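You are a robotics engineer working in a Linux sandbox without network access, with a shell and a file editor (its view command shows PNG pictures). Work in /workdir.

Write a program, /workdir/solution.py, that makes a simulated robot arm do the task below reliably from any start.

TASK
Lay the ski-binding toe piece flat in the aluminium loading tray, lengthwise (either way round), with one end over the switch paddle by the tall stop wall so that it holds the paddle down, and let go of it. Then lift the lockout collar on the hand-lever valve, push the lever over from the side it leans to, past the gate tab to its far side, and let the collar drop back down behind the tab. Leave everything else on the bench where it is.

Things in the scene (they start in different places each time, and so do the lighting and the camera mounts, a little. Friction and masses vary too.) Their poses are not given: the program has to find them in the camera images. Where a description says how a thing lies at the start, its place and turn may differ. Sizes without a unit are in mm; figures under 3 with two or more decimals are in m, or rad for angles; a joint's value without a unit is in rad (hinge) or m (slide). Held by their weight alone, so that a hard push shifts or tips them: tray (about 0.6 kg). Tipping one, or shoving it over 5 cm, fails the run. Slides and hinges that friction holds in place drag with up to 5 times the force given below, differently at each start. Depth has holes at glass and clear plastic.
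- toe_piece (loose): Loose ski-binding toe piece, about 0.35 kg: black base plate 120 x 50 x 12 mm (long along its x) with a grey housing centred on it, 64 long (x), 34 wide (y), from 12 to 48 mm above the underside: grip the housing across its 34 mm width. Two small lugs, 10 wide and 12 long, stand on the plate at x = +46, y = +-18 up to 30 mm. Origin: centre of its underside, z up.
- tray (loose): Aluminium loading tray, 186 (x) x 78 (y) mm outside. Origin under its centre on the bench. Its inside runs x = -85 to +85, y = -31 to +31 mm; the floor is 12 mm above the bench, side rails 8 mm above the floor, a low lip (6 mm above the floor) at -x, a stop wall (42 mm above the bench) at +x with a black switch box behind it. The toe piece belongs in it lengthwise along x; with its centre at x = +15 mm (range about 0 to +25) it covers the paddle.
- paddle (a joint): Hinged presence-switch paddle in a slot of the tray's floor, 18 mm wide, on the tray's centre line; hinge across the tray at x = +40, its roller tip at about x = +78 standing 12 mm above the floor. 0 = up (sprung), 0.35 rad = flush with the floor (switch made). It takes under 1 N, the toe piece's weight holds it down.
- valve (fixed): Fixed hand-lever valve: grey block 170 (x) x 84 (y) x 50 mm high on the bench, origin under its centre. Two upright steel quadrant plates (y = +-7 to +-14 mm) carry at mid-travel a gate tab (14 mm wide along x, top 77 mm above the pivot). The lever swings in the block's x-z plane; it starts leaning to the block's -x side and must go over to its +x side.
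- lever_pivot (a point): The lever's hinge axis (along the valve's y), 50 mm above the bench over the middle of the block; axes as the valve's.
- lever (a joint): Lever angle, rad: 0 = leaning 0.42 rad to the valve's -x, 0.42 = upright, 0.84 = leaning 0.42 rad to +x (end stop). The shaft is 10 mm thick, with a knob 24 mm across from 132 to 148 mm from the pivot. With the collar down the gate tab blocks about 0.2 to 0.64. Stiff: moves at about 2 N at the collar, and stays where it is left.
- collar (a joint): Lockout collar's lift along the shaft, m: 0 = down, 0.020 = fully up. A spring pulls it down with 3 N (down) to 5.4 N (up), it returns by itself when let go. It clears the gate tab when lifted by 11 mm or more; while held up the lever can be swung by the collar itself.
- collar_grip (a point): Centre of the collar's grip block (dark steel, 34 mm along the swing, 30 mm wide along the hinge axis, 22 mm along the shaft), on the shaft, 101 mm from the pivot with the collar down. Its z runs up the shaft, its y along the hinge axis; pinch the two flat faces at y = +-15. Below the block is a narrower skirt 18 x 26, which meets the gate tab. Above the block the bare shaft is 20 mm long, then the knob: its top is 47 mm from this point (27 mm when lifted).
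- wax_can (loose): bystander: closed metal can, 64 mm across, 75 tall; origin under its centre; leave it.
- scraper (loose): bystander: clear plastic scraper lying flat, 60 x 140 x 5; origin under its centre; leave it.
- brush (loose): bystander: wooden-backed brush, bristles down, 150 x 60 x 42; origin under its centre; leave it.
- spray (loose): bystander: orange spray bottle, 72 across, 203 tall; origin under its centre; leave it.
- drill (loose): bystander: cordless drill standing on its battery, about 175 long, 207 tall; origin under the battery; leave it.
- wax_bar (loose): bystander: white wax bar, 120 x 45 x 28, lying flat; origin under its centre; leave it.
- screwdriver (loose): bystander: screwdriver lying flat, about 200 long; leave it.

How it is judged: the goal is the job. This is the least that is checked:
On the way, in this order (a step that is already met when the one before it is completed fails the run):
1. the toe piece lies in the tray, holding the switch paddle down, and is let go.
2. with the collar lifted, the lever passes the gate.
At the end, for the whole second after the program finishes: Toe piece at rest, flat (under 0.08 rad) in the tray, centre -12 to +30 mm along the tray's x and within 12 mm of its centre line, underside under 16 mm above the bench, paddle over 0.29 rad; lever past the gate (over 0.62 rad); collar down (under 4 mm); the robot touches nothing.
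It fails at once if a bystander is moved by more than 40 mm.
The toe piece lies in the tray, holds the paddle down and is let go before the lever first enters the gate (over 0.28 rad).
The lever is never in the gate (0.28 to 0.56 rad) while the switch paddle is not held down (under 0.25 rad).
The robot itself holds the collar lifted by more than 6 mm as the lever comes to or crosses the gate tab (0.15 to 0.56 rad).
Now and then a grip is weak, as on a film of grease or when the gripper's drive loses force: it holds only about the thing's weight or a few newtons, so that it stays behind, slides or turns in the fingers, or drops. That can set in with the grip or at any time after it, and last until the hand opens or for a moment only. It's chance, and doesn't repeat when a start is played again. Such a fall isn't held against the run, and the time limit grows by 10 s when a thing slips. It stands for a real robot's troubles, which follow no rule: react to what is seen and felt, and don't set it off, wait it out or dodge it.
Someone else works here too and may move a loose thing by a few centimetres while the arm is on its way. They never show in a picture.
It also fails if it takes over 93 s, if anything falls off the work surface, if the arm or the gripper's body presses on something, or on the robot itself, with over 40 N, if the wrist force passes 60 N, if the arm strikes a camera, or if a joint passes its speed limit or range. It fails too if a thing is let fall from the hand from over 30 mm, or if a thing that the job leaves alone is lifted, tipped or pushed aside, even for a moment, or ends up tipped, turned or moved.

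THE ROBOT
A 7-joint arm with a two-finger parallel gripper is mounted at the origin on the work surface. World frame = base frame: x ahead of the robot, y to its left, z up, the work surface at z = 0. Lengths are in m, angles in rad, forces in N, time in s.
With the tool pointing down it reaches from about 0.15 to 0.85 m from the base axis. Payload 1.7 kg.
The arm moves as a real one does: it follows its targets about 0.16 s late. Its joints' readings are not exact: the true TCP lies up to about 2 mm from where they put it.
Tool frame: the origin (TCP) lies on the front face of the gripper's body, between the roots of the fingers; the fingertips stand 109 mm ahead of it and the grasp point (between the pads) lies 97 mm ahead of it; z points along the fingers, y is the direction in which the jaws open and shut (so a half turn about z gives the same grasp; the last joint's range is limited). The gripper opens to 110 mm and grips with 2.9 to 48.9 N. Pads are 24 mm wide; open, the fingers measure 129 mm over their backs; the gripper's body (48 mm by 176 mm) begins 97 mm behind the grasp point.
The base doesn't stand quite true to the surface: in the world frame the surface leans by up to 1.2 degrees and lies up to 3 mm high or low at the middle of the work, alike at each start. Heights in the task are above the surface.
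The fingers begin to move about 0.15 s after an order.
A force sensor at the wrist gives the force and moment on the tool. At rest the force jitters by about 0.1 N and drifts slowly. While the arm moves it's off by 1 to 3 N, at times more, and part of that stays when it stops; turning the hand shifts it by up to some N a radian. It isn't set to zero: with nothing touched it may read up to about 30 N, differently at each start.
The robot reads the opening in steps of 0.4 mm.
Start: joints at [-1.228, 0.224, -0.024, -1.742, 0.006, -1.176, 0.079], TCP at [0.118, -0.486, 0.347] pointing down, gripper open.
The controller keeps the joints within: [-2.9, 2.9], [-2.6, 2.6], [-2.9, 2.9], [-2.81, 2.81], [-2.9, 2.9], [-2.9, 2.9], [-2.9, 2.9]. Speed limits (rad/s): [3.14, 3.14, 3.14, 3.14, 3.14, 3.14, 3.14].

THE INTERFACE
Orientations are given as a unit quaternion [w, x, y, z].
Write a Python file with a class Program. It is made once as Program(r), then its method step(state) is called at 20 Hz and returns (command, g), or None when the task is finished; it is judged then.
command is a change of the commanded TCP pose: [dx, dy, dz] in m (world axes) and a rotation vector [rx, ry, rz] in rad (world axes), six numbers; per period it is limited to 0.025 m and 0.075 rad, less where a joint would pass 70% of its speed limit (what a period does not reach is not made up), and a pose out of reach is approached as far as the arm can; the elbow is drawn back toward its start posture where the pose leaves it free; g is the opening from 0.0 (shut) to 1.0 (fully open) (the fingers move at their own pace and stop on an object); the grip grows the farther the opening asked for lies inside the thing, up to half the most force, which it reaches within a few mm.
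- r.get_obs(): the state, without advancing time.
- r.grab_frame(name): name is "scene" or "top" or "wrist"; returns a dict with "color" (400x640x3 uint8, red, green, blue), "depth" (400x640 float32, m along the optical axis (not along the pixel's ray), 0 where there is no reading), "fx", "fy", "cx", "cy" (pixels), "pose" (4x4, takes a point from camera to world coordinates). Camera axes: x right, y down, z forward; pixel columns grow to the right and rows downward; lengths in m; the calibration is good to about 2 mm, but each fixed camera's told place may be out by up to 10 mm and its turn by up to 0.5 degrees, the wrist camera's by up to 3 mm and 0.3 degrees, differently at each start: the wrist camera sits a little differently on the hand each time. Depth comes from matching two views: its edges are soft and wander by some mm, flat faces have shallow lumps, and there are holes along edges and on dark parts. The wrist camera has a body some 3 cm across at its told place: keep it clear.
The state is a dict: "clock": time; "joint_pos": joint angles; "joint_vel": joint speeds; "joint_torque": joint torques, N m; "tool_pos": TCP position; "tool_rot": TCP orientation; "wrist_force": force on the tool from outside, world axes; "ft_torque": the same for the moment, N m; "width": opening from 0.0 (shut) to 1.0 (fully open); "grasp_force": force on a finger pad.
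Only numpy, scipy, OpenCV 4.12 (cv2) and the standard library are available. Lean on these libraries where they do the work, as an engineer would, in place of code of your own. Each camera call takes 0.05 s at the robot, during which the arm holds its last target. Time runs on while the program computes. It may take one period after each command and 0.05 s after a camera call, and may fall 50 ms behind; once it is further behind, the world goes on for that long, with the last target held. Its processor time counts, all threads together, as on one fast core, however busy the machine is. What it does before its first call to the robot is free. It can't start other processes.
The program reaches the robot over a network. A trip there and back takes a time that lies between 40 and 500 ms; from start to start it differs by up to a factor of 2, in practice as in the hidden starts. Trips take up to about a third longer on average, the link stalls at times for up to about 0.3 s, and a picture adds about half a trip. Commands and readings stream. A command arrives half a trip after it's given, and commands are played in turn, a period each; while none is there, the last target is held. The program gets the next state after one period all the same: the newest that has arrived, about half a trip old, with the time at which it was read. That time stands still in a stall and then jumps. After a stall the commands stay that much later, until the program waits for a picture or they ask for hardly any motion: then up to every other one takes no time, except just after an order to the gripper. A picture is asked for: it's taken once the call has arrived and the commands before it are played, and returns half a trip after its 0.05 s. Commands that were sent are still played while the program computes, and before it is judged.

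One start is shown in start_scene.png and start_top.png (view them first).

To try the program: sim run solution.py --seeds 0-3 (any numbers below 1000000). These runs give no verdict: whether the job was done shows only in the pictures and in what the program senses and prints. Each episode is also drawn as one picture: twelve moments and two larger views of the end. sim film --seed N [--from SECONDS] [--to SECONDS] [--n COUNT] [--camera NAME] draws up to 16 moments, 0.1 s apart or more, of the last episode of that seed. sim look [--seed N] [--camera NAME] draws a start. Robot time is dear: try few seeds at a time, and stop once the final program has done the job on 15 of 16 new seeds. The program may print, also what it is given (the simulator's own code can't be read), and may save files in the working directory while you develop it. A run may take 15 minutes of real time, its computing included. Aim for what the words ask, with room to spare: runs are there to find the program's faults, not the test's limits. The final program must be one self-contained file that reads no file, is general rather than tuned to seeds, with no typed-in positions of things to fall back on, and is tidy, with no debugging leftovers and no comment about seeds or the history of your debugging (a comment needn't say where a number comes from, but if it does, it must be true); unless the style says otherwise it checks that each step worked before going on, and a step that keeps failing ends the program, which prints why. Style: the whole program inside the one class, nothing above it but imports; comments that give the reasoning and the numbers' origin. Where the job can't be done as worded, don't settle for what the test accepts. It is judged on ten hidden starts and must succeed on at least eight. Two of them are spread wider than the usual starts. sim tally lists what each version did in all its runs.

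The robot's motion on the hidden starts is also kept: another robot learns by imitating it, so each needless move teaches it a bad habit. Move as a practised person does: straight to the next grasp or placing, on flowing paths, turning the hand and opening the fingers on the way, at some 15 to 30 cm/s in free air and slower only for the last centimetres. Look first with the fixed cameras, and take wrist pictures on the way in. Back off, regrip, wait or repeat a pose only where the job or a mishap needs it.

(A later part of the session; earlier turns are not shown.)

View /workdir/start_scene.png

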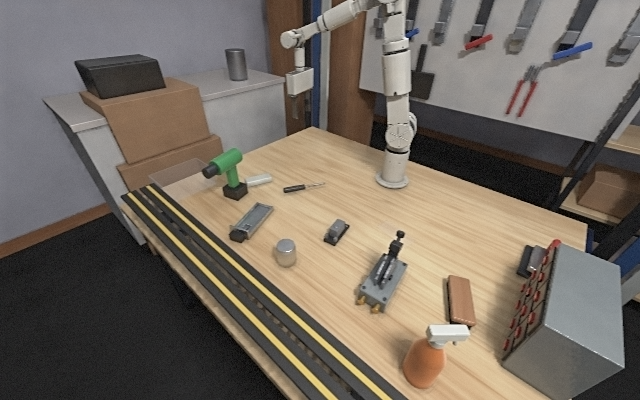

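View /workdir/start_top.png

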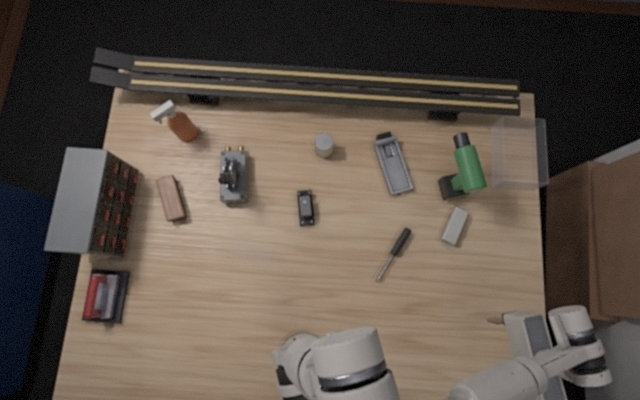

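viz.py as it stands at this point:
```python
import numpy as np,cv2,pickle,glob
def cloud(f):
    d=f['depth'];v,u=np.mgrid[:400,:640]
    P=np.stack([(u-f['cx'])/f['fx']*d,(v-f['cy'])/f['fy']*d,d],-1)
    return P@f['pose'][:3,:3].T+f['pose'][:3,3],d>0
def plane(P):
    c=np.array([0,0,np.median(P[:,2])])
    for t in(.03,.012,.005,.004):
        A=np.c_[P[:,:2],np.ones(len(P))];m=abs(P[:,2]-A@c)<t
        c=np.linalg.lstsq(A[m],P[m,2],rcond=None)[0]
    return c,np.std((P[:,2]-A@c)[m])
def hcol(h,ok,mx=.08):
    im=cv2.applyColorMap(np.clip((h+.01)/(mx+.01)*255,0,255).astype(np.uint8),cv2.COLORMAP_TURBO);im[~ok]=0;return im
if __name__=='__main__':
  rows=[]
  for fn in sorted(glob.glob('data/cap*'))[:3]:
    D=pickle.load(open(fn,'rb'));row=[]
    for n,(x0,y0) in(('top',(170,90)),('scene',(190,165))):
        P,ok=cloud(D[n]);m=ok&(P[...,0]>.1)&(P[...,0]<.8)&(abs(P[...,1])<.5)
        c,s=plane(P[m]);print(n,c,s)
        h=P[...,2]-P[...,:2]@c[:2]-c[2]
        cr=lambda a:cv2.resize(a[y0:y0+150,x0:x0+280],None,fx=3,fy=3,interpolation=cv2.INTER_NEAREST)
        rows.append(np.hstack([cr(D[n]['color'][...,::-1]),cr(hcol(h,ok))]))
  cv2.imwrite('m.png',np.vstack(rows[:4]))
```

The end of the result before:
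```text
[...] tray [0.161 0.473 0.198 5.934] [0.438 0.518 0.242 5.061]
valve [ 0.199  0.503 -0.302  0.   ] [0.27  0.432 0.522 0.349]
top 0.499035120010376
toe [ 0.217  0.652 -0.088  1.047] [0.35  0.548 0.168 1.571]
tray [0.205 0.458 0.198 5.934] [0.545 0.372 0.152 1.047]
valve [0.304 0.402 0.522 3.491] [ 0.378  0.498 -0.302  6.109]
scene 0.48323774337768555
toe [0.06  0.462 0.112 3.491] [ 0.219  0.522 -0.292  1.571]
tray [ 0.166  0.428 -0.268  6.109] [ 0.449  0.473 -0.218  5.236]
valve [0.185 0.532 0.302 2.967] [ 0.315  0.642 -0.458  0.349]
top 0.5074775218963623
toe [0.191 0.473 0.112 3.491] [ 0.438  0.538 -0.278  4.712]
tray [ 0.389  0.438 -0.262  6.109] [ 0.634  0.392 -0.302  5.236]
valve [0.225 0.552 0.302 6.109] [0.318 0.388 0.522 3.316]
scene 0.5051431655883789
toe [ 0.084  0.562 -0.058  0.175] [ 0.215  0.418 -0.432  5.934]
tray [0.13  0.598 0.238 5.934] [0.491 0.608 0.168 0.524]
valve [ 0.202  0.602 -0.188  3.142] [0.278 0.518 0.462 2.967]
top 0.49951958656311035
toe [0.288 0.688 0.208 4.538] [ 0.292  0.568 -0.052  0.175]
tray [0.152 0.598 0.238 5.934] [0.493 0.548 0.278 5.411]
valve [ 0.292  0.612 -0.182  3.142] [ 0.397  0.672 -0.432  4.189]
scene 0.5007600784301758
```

```bash
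cd /workdir; cat > expl.py <<'E'
import numpy as np, pickle, sys, time
from scipy.spatial.transform import Rotation as Ro
E
sed -n '/^def cloud/,/^def hcol/p' viz.py | head -n -1 >> expl.py; echo "import cv2" >> expl.py; sed -n '/^M=dict/,/^if __name/p' coarse.py | head -n -1 >> expl.py; cat >> expl.py <<'E'
def down(yaw,tilt=0): return Ro.from_euler('z',yaw)*Ro.from_euler('y',-tilt)*Ro.from_euler('x',np.pi)
class Program:
    def __init__(s,r):
        s.r=r;s.gen=s.run();s.log=[];s.fr=[];s.g=1.
    def step(s,st):
        s.st=st
        c=next(s.gen,None)
        if c is None:
            pickle.dump((s.log,s.fr),open('/workdir/data/ex_%d.pkl'%time.time_ns(),'wb'));return None
        s.log.append((st,s.p.copy(),s.R.as_quat(),s.g))
        return c,s.g
    def move(s,p,R,T):
        p0,R0=s.p,s.R;rv=(R*R0.inv()).as_rotvec();n=int(T*20)
        for i in range(1,n+1):
            u=i/n;u=u*u*(3-2*u)
            pn=p0+(p-p0)*u;Rn=Ro.from_rotvec(rv*u)*R0
            c=np.r_[pn-s.p,(Rn*s.R.inv()).as_rotvec()];s.p,s.R=pn,Rn
            yield c
    def wait(s,n):
        for i in range(n): yield np.zeros(6)
    def pic(s,tag):
        f=s.r.grab_frame('wrist');s.fr.append((tag,f,s.r.get_obs(),s.p,s.R.as_quat()))
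    def run(s):
        s.p=s.st['tool_pos'].copy();s.R=Ro.from_quat(s.st['tool_rot'],scalar_first=True)
        f=s.r.grab_frame('top');s.fr.append(('top',f,s.st,None,None));o,c=find(f)
        w=lambda a:(a+np.pi/2)%np.pi-np.pi/2
        for n,z in(('toe',.22),('tray',.22),('valve',.345)):
            _,x,y,a=o[n];a=w(a)
            yield from s.move(np.array([x,y,.345]),down(a),2.5)
            s.pic(n+'_mov');yield from s.wait(10);s.pic(n+'_hi')
            if n!='valve':
                s.g=.64
                yield from s.move(np.array([x,y,z]),down(a),1)
                yield from s.wait(10);s.pic(n+'_lo')
                yield from s.move(np.array([x,y,.345]),down(a),1)
            else:
                d=np.array([np.cos(a),np.sin(a),0])
                yield from s.move(np.array([x,y,.33])-d*.15,down(a,.5),1.5)
                yield from s.wait(10);s.pic(n+'_tilt')
                yield from s.move(np.array([x,y,.345])+d*.1,down(a,-.3),2)
                yield from s.wait(15);s.pic(n+'_far')
E
sim run expl.py --seeds 1-2; ls pics
```

```text
seed 1: ran (24.1 s, 0.56 s of it while the program computed)
  peaks (forces smoothed over 0.04 s; joint_speed as a share of its limit): {'wrist_N': 0.71, 'joint_speed': 0.31}
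  printed:
    toe [0.076 0.532 0.072 0.698] [ 0.238  0.688 -0.192  5.411]
    tray [ 0.177  0.602 -0.228  0.349] [ 0.456  0.522 -0.312  4.363]
    valve [0.21  0.608 0.222 2.618] [0.271 0.458 0.468 3.665]
seed 2: ran (25.51 s, 0.56 s of it while the program computed)
  peaks (forces smoothed over 0.04 s; joint_speed as a share of its limit): {'wrist_N': 0.65, 'joint_speed': 0.33}; upsets: ['toe_piece was moved 19 mm at 5.6 s']
  printed:
    toe [ 0.081  0.592 -0.008  2.094] [0.235 0.638 0.248 1.571]
    tray [0.142 0.548 0.278 5.934] [ 0.431  0.408 -0.542  1.571]
    valve [ 0.243  0.633 -0.238  3.142] [0.256 0.518 0.508 5.934]
seed 1 drawn, picture: /workdir/pics/film_8_1.png
seed 2 drawn, picture: /workdir/pics/film_8_2.png
2 run
film_8_1.png
film_8_2.png
look_1.png
look_2.png
look_3.png
look_4.png
look_5.png
look_6.png
look_7.png
look_8.png
```

```bash
cd /workdir; cat > v2.py <<'E'
from viz import *
import sys
for k,fn in enumerate(sorted(glob.glob('data/ex_*'))):
    log,fr=pickle.load(open(fn,'rb'));rows=[]
    for tag,f,st,p,q in fr[1:]:
        P,ok=cloud(f);c,s=plane(P[ok&(abs(P[...,2])<.03)][::5]);print(tag,c.round(4),round(s,4),st['clock'],(st['tool_pos']-p).round(4),f['pose'][:3,3].round(4))
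        h=P[...,2]-P[...,:2]@c[:2]-c[2]
        if 'mov' not in tag: rows.append(np.hstack([f['color'][...,::-1],hcol(h,ok,.2 if 'valve' in tag else .06)]))
    cv2.imwrite(f'm{k}a.png',np.vstack(rows[:4]));cv2.imwrite(f'm{k}b.png',np.vstack(rows[4:]))
E
python3 v2.py
```

View /workdir/m0a.png

View /workdir/m0b.png

View /workdir/pics/film_8_2.png

```text
toe_mov [ 0.0057 -0.0145 -0.0072] 0.0009 3.6083 [-0.0017 -0.001   0.0007] [0.5871 0.1122 0.4156]
toe_hi [ 0.0056 -0.0147 -0.0072] 0.0009 4.425 [-0.0001 -0.0003  0.0006] [0.5927 0.1194 0.4151]
toe_lo [ 0.0056 -0.0151 -0.0069] 0.0008 6.2333 [-0.0001 -0.0003  0.0007] [0.5925 0.1194 0.2902]
tray_mov [ 0.0045 -0.018  -0.0076] 0.0009 10.0583 [-0.0003  0.0006  0.0005] [ 0.6739 -0.2001  0.4151]
tray_hi [ 0.0044 -0.018  -0.0076] 0.0009 10.875 [ 0.0003 -0.0003  0.0001] [ 0.6757 -0.2041  0.415 ]
tray_lo [ 0.0045 -0.0179 -0.0073] 0.0008 12.6833 [ 0.0001 -0.0002  0.0007] [ 0.6753 -0.204   0.2904]
valve_mov [ 0.0069 -0.0135 -0.0085] 0.0009 16.5167 [-0.0004 -0.0014  0.0009] [0.6722 0.1764 0.4156]
valve_hi [ 0.0069 -0.0135 -0.0085] 0.0009 17.3333 [0.0002 0.0003 0.0005] [0.6724 0.1827 0.4151]
valve_tilt [ 0.0036 -0.0142 -0.0068] 0.0009 19.6417 [ 0.0002 -0.0006  0.0009] [0.5056 0.2777 0.4289]
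valve_far [ 0.0075 -0.0126 -0.0095] 0.001 22.7167 [ 0.0003 -0.0001  0.0002] [0.7742 0.1234 0.3893]
toe_mov [ 0.0048 -0.017  -0.0061] 0.0009 3.8083 [-0.0013 -0.0006  0.0006] [ 0.6213 -0.0797  0.4154]
toe_hi [ 0.0048 -0.0171 -0.0062] 0.0009 4.75 [-0.0002 -0.0002  0.0006] [ 0.6284 -0.0752  0.4151]
toe_lo [ 0.0049 -0.0173 -0.0064] 0.0008 6.7 [-0.0001 -0.0002  0.0006] [ 0.6281 -0.0752  0.2901]
tray_mov [ 0.0062 -0.016  -0.0064] 0.0009 10.6583 [ 0.0001 -0.0006  0.0006] [0.6186 0.2453 0.415 ]
tray_hi [ 0.0064 -0.0161 -0.0065] 0.0009 11.6083 [-0.0001 -0.0002  0.0006] [0.6184 0.2487 0.4151]
tray_lo [ 0.0063 -0.0163 -0.0065] 0.0008 13.5583 [-0.0003 -0.0004  0.0004] [0.6181 0.2485 0.2901]
valve_mov [ 0.0061 -0.0211 -0.0086] 0.0009 17.5 [-0.0004  0.0008  0.0006] [ 0.7071 -0.2343  0.4154]
valve_hi [ 0.006  -0.021  -0.0086] 0.0009 18.4417 [ 0.0004 -0.0003  0.0004] [ 0.7093 -0.2403  0.4151]
valve_tilt [ 0.0049 -0.0228 -0.0087] 0.0009 20.8917 [-0.0001 -0.0005  0.0007] [ 0.5162 -0.2407  0.4283]
valve_far [ 0.006  -0.02   -0.0084] 0.001 24.0833 [0.0001 0.0001 0.0009] [ 0.8262 -0.2394  0.3898]
```

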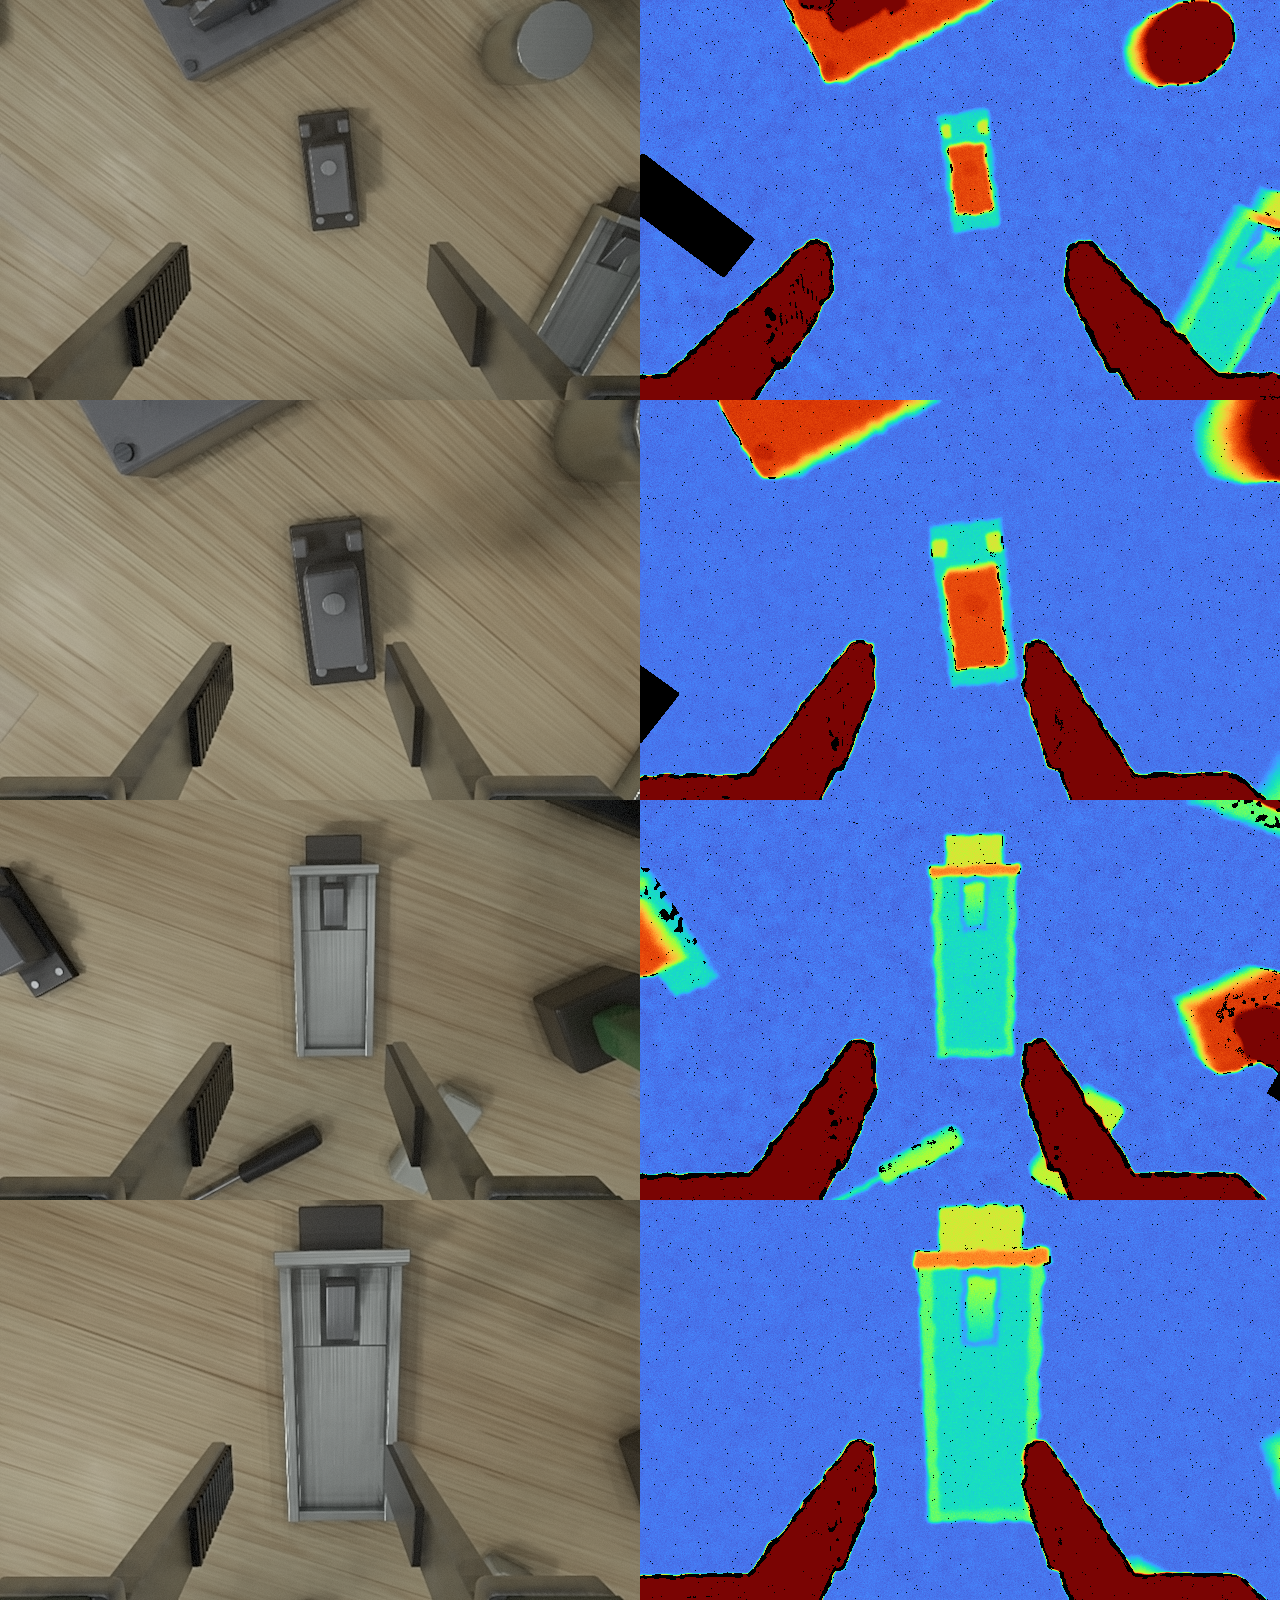

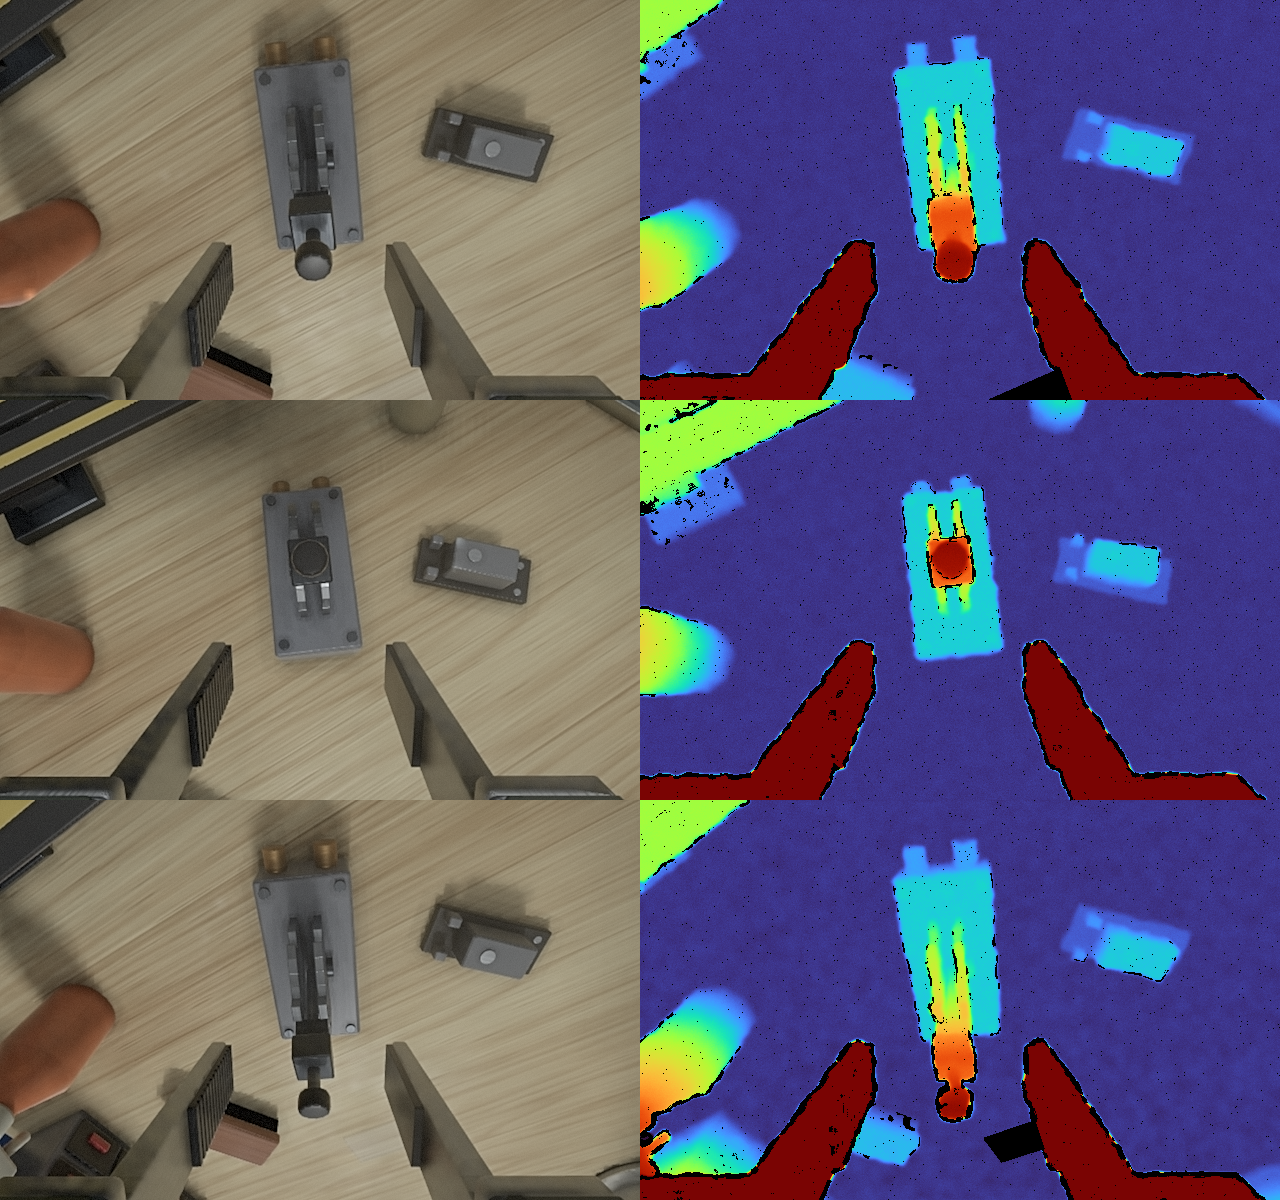

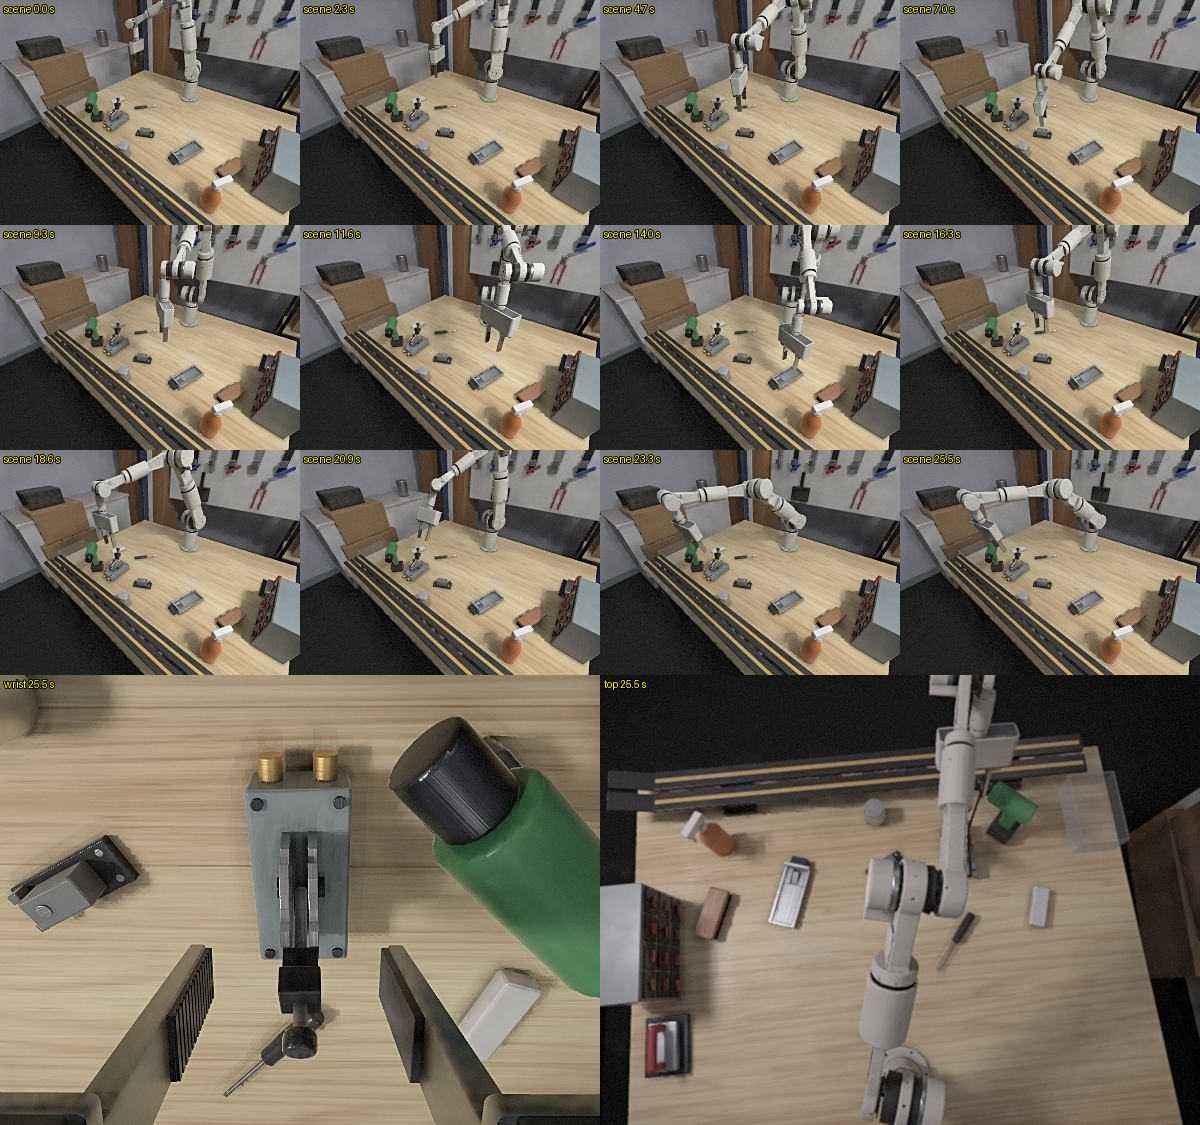

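```bash
cd /workdir; cat > v3.py <<'E'
from viz import *
from scipy.spatial.transform import Rotation as Ro
from scipy.optimize import least_squares
np.set_printoptions(precision=4,suppress=True,linewidth=200)
L=[pickle.load(open(fn,'rb')) for fn in sorted(glob.glob('data/ex_*'))]
S=[l[0] for log,_ in L for l in log][::4]
Q=np.array([s['joint_pos'] for s in S]);P=np.array([s['tool_pos'] for s in S]);R=Ro.from_quat([s['tool_rot'] for s in S],scalar_first=True)
import itertools
best=[]
for sg in itertools.product((1,-1),repeat=7):
    r=Ro.identity(len(Q));Rs=[]
    for i in range(7):
        r=r*Ro.from_euler('zy'[i%2],sg[i]*Q[:,i]);Rs.append(r)
    e=r.inv()*R;best.append(((e*e[0].inv()).magnitude().max(),sg,e[0].as_rotvec(),Rs))
best.sort(key=lambda b:b[0]);print([b[:3] for b in best[:3]])
Rs=best[0][3]
A=np.concatenate([np.tile(np.eye(3),(len(Q),1,1))[:,:,2:]]+[Rs[i].as_matrix()[:,:,[0,2]] for i in(1,3,5)]+[Rs[i].as_matrix()[:,:,1:2] for i in(1,3,5)],2).reshape(-1,10)
x=np.linalg.lstsq(A,P.ravel(),rcond=None)[0];print(x,abs(A@x-P.ravel()).max())
print(Q.min(0),Q.max(0))
log=L[1][0]
for s,p,q,g in log[::6]: print(round(s['clock'],2),p,s['tool_pos']-p,s['wrist_force'].round(1),round(s['width'],3),g)
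# fingers
ims=[]
for fn in sorted(glob.glob('data/cap*')):
    D=pickle.load(open(fn,'rb'));Pw,ok=cloud(D['wrist']);st=D['state']
    T=Ro.from_quat(st['tool_rot'],scalar_first=True).inv().apply(Pw[ok]-st['tool_pos'])*1000
    T=T[(T[:,2]<125)&(T[:,2]>0)]
    row=[]
    for a,b,m in((1,2,T[:,1]<999),(0,2,T[:,1]>0),(0,2,T[:,1]<0)):
        im=np.full((390,480 if a else 180,3),255,np.uint8);w=im.shape[1]
        for k in range(-80,130,10):
            cv2.line(im,(w//2+3*k,0),(w//2+3*k,390),(200,200,200));cv2.line(im,(0,3*k),(w,3*k),(200,200,200))
        im[np.clip((T[m,b]*3).astype(int),0,389),np.clip((T[m,a]*3+w/2).astype(int),0,w-1)]=0;row.append(im)
    ims.append(np.hstack(row))
cv2.imwrite('m.png',np.vstack([np.hstack(ims[i:i+2]) for i in(0,2,4)]))
print(Ro.from_quat(st['tool_rot'],scalar_first=True).inv().apply(D['wrist']['pose'][:3,3]-st['tool_pos']))
E
python3 v3.py
```

View /workdir/m.png

```text
[(np.float64(9.413457995162263e-16), (1, 1, 1, -1, 1, -1, 1), array([-0.    ,  0.    ,  3.1416])), (np.float64(0.9467133723758531), (1, -1, 1, 1, -1, 1, 1), array([-0.003 ,  0.0169, -3.1371])), (np.float64(0.953423206298803), (1, 1, 1, 1, -1, 1, 1), array([ 0.6917, -0.0549, -3.062 ]))]
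[ 0.2548  0.      0.4864 -0.      0.425   0.      0.2187  0.0707 -0.0693 -0.0437] 9.43689570931383e-16
[-1.2283 -0.0461 -0.1458 -2.042  -0.5406 -1.9288 -0.7104] [ 0.9205  0.9581  0.4901 -0.5544  0.3596 -0.6609  1.6066]
0.0 [ 0.1183 -0.4852  0.3466] [-0.0006 -0.0006  0.    ] [ -0.5  -4.7 -18.5] 0.999 1.0
1.17 [ 0.1431 -0.4603  0.3465] [-0.0253 -0.0255  0.0001] [ -0.5  -4.8 -18.4] 0.999 1.0
1.47 [ 0.1973 -0.4056  0.3463] [-0.0712 -0.0714  0.0003] [ -0.6  -5.1 -19.4] 0.999 1.0
1.77 [ 0.2713 -0.3311  0.3461] [-0.1046 -0.1059  0.001 ] [ -0.3  -5.9 -19.2] 0.999 1.0
2.07 [ 0.3551 -0.2466  0.3458] [-0.124  -0.1259  0.0013] [  0.2  -5.5 -19.5] 0.999 1.0
2.36 [ 0.4389 -0.1622  0.3455] [-0.1331 -0.1352  0.0014] [ -0.7  -4.4 -18.7] 0.999 1.0
2.67 [ 0.5129 -0.0877  0.3453] [-0.1212 -0.1222  0.0016] [ -1.6  -4.5 -19.2] 0.999 1.0
2.97 [ 0.5672 -0.033   0.3451] [-0.0955 -0.0958  0.0016] [  0.   -5.3 -17.7] 0.999 1.0
3.26 [ 0.5919 -0.0081  0.345 ] [-0.0558 -0.0549  0.0014] [ -0.8  -5.2 -19.3] 0.999 1.0
4.02 [ 0.5925 -0.0075  0.345 ] [-0.0004 -0.0005  0.0008] [ -0.6  -4.7 -18.4] 0.999 1.0
4.32 [ 0.5925 -0.0075  0.3441] [-0.0001 -0.0007  0.0016] [ -0.4  -4.6 -18.1] 0.999 0.64
5.06 [ 0.5925 -0.0075  0.3098] [-0.     -0.0002  0.0358] [ -0.1  -4.5 -18.2] 0.999 0.64
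5.35 [ 0.5925 -0.0075  0.2552] [ 0.0008 -0.0003  0.0786] [ -0.7  -4.5 -18.3] 0.794 0.64
5.66 [ 0.5925 -0.0075  0.2209] [0.0002 0.0002 0.0635] [ -0.8  -4.8 -19.3] 0.641 0.64
5.96 [ 0.5925 -0.0075  0.22  ] [-0.0002  0.0002  0.0154] [ -1.1  -4.3 -19.2] 0.641 0.64
6.25 [ 0.5925 -0.0075  0.2209] [-0.     -0.0003  0.0003] [ -0.2  -5.  -18.5] 0.641 0.64
7.01 [ 0.5925 -0.0075  0.2552] [-0.     -0.0002 -0.0347] [ -0.3  -4.8 -18.5] 0.641 0.64
7.31 [ 0.5925 -0.0075  0.3098] [-0.0001 -0.0002 -0.077 ] [ -0.4  -5.  -18.9] 0.641 0.64
7.6 [ 0.5925 -0.0075  0.3441] [ 0.0004 -0.0002 -0.064 ] [  0.   -5.1 -18. ] 0.641 0.64
7.91 [0.5912 0.0005 0.345 ] [ 0.0018 -0.0081 -0.0142] [ -1.2  -5.4 -17.9] 0.641 0.64
8.21 [0.5869 0.0278 0.345 ] [ 0.0053 -0.0339 -0.0003] [ -0.8  -4.9 -18.8] 0.641 0.64
8.51 [0.5804 0.0689 0.345 ] [ 0.009  -0.0582  0.0008] [ -0.5  -5.3 -18.7] 0.641 0.64
8.81 [0.5727 0.1179 0.345 ] [ 0.0114 -0.0719  0.0006] [ -0.3  -5.4 -18.2] 0.641 0.64
9.1 [0.5646 0.1689 0.345 ] [ 0.0128 -0.08    0.0006] [ -0.7  -5.2 -18.4] 0.641 0.64
9.4 [0.5572 0.2159 0.345 ] [ 0.0118 -0.077   0.0007] [ -0.4  -4.3 -18. ] 0.641 0.64
9.71 [0.5513 0.2531 0.345 ] [ 0.01   -0.0631  0.0007] [  0.7  -5.7 -18.5] 0.641 0.64
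10.01 [0.548  0.2745 0.345 ] [ 0.0066 -0.0413  0.0005] [ -1.2  -3.9 -17.6] 0.641 0.64
10.76 [0.5475 0.2775 0.345 ] [ 0.0001 -0.0005  0.0006] [ -0.3  -4.5 -18.6] 0.641 0.64
11.06 [0.5475 0.2775 0.345 ] [ 0.     -0.0003  0.0006] [ -0.3  -4.8 -18.6] 0.641 0.64
11.81 [0.5475 0.2775 0.3255] [-0.0001 -0.0002  0.0201] [ -0.3  -4.9 -18.4] 0.641 0.64
12.11 [0.5475 0.2775 0.2732] [0.0009 0.0002 0.069 ] [ -0.5  -4.4 -18.2] 0.641 0.64
12.4 [0.5475 0.2775 0.2276] [ 0.0002 -0.      0.0763] [ -0.6  -3.9 -17.8] 0.641 0.64
12.71 [0.5475 0.2775 0.22  ] [-0.0002  0.      0.0294] [ -0.3  -4.9 -17.9] 0.641 0.64
13.01 [0.5475 0.2775 0.22  ] [-0.0001 -0.0003  0.002 ] [ -0.5  -4.4 -19. ] 0.641 0.64
13.76 [0.5475 0.2775 0.2395] [-0.0001 -0.0002 -0.019 ] [ -0.4  -4.7 -18.6] 0.641 0.64
14.06 [0.5475 0.2775 0.2918] [-0.0001 -0.0002 -0.0682] [ -0.4  -4.7 -19.1] 0.641 0.64
14.36 [0.5475 0.2775 0.3374] [ 0.0003 -0.     -0.0738] [ -0.2  -5.  -18.8] 0.641 0.64
14.66 [0.5484 0.2722 0.345 ] [-0.0004  0.0054 -0.0282] [ -0.3  -3.6 -17.6] 0.641 0.64
14.96 [0.5548 0.2334 0.345 ] [-0.007   0.0437 -0.001 ] [ -0.8  -4.5 -18.2] 0.641 0.64
15.26 [0.5659 0.1663 0.345 ] [-0.0152  0.0913  0.0005] [ -1.5  -3.7 -18.9] 0.641 0.64
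15.56 [0.5799 0.0813 0.345 ] [-0.0202  0.123   0.0007] [ -1.   -4.3 -18.4] 0.641 0.64
15.86 [ 0.5951 -0.0108  0.345 ] [-0.0226  0.1388  0.0008] [ -0.2  -4.4 -17.7] 0.641 0.64
16.16 [ 0.6097 -0.0994  0.345 ] [-0.0231  0.1381  0.0012] [ -1.4  -4.5 -19.3] 0.641 0.64
16.46 [ 0.622  -0.1737  0.345 ] [-0.0207  0.1229  0.0013] [ -0.7  -5.3 -19. ] 0.641 0.64
16.76 [ 0.6301 -0.2231  0.345 ] [-0.0158  0.0887  0.0013] [ -1.7  -5.5 -18. ] 0.641 0.64
17.06 [ 0.6325 -0.2375  0.345 ] [-0.0078  0.0385  0.0012] [  0.1  -3.9 -18.1] 0.641 0.64
17.81 [ 0.6325 -0.2375  0.345 ] [0.     0.0003 0.0007] [ -0.5  -4.4 -18.6] 0.641 0.64
18.55 [ 0.6283 -0.2375  0.3446] [ 0.0044 -0.0003  0.0005] [ -0.6  -4.1 -18.7] 0.641 0.64
18.85 [ 0.6001 -0.2375  0.3418] [ 0.032  -0.0002  0.0036] [ -0.2  -4.  -18.5] 0.641 0.64
19.15 [ 0.5575 -0.2375  0.3375] [0.0602 0.0009 0.0061] [  0.1  -4.4 -18.3] 0.641 0.64
19.45 [ 0.5149 -0.2375  0.3332] [0.0666 0.0009 0.0073] [ -0.6  -4.  -19.1] 0.641 0.64
19.75 [ 0.4867 -0.2375  0.3304] [0.0507 0.001  0.006 ] [ -0.9  -4.2 -18.2] 0.641 0.64
20.04 [ 0.4825 -0.2375  0.33  ] [0.0182 0.001  0.0028] [ -1.1  -4.3 -18.5] 0.641 0.64
20.35 [ 0.4825 -0.2375  0.33  ] [0.0009 0.0004 0.0011] [ -0.7  -4.8 -18.6] 0.641 0.64
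21.09 [ 0.4932 -0.2375  0.3306] [-0.0108 -0.0003  0.    ] [ -0.6  -4.2 -18.7] 0.641 0.64
21.39 [ 0.5288 -0.2375  0.3328] [-0.0447  0.0001 -0.0023] [ -0.9  -4.4 -18.8] 0.641 0.64
21.69 [ 0.5796 -0.2375  0.3358] [-0.0718  0.     -0.0037] [ -1.5  -4.7 -17.6] 0.641 0.64
21.99 [ 0.6354 -0.2375  0.3392] [-0.0847 -0.0011 -0.0043] [ -0.   -5.1 -18.8] 0.641 0.64
22.29 [ 0.6862 -0.2375  0.3422] [-0.081  -0.001  -0.0042] [ -1.1  -4.9 -18.4] 0.641 0.64
22.59 [ 0.7218 -0.2375  0.3444] [-0.0618 -0.0009 -0.0032] [ -0.3  -5.5 -18.6] 0.641 0.64
22.88 [ 0.7325 -0.2375  0.345 ] [-0.0285 -0.0007 -0.0016] [ -0.9  -4.7 -18.4] 0.641 0.64
23.19 [ 0.7325 -0.2375  0.345 ] [-0.0026 -0.0005 -0.0013] [ -0.1  -4.8 -18.5] 0.641 0.64
23.49 [ 0.7325 -0.2375  0.345 ] [-0.0002 -0.0001  0.0005] [ -0.7  -4.8 -18.2] 0.641 0.64
[ 0.0765  0.0026 -0.0694]
```

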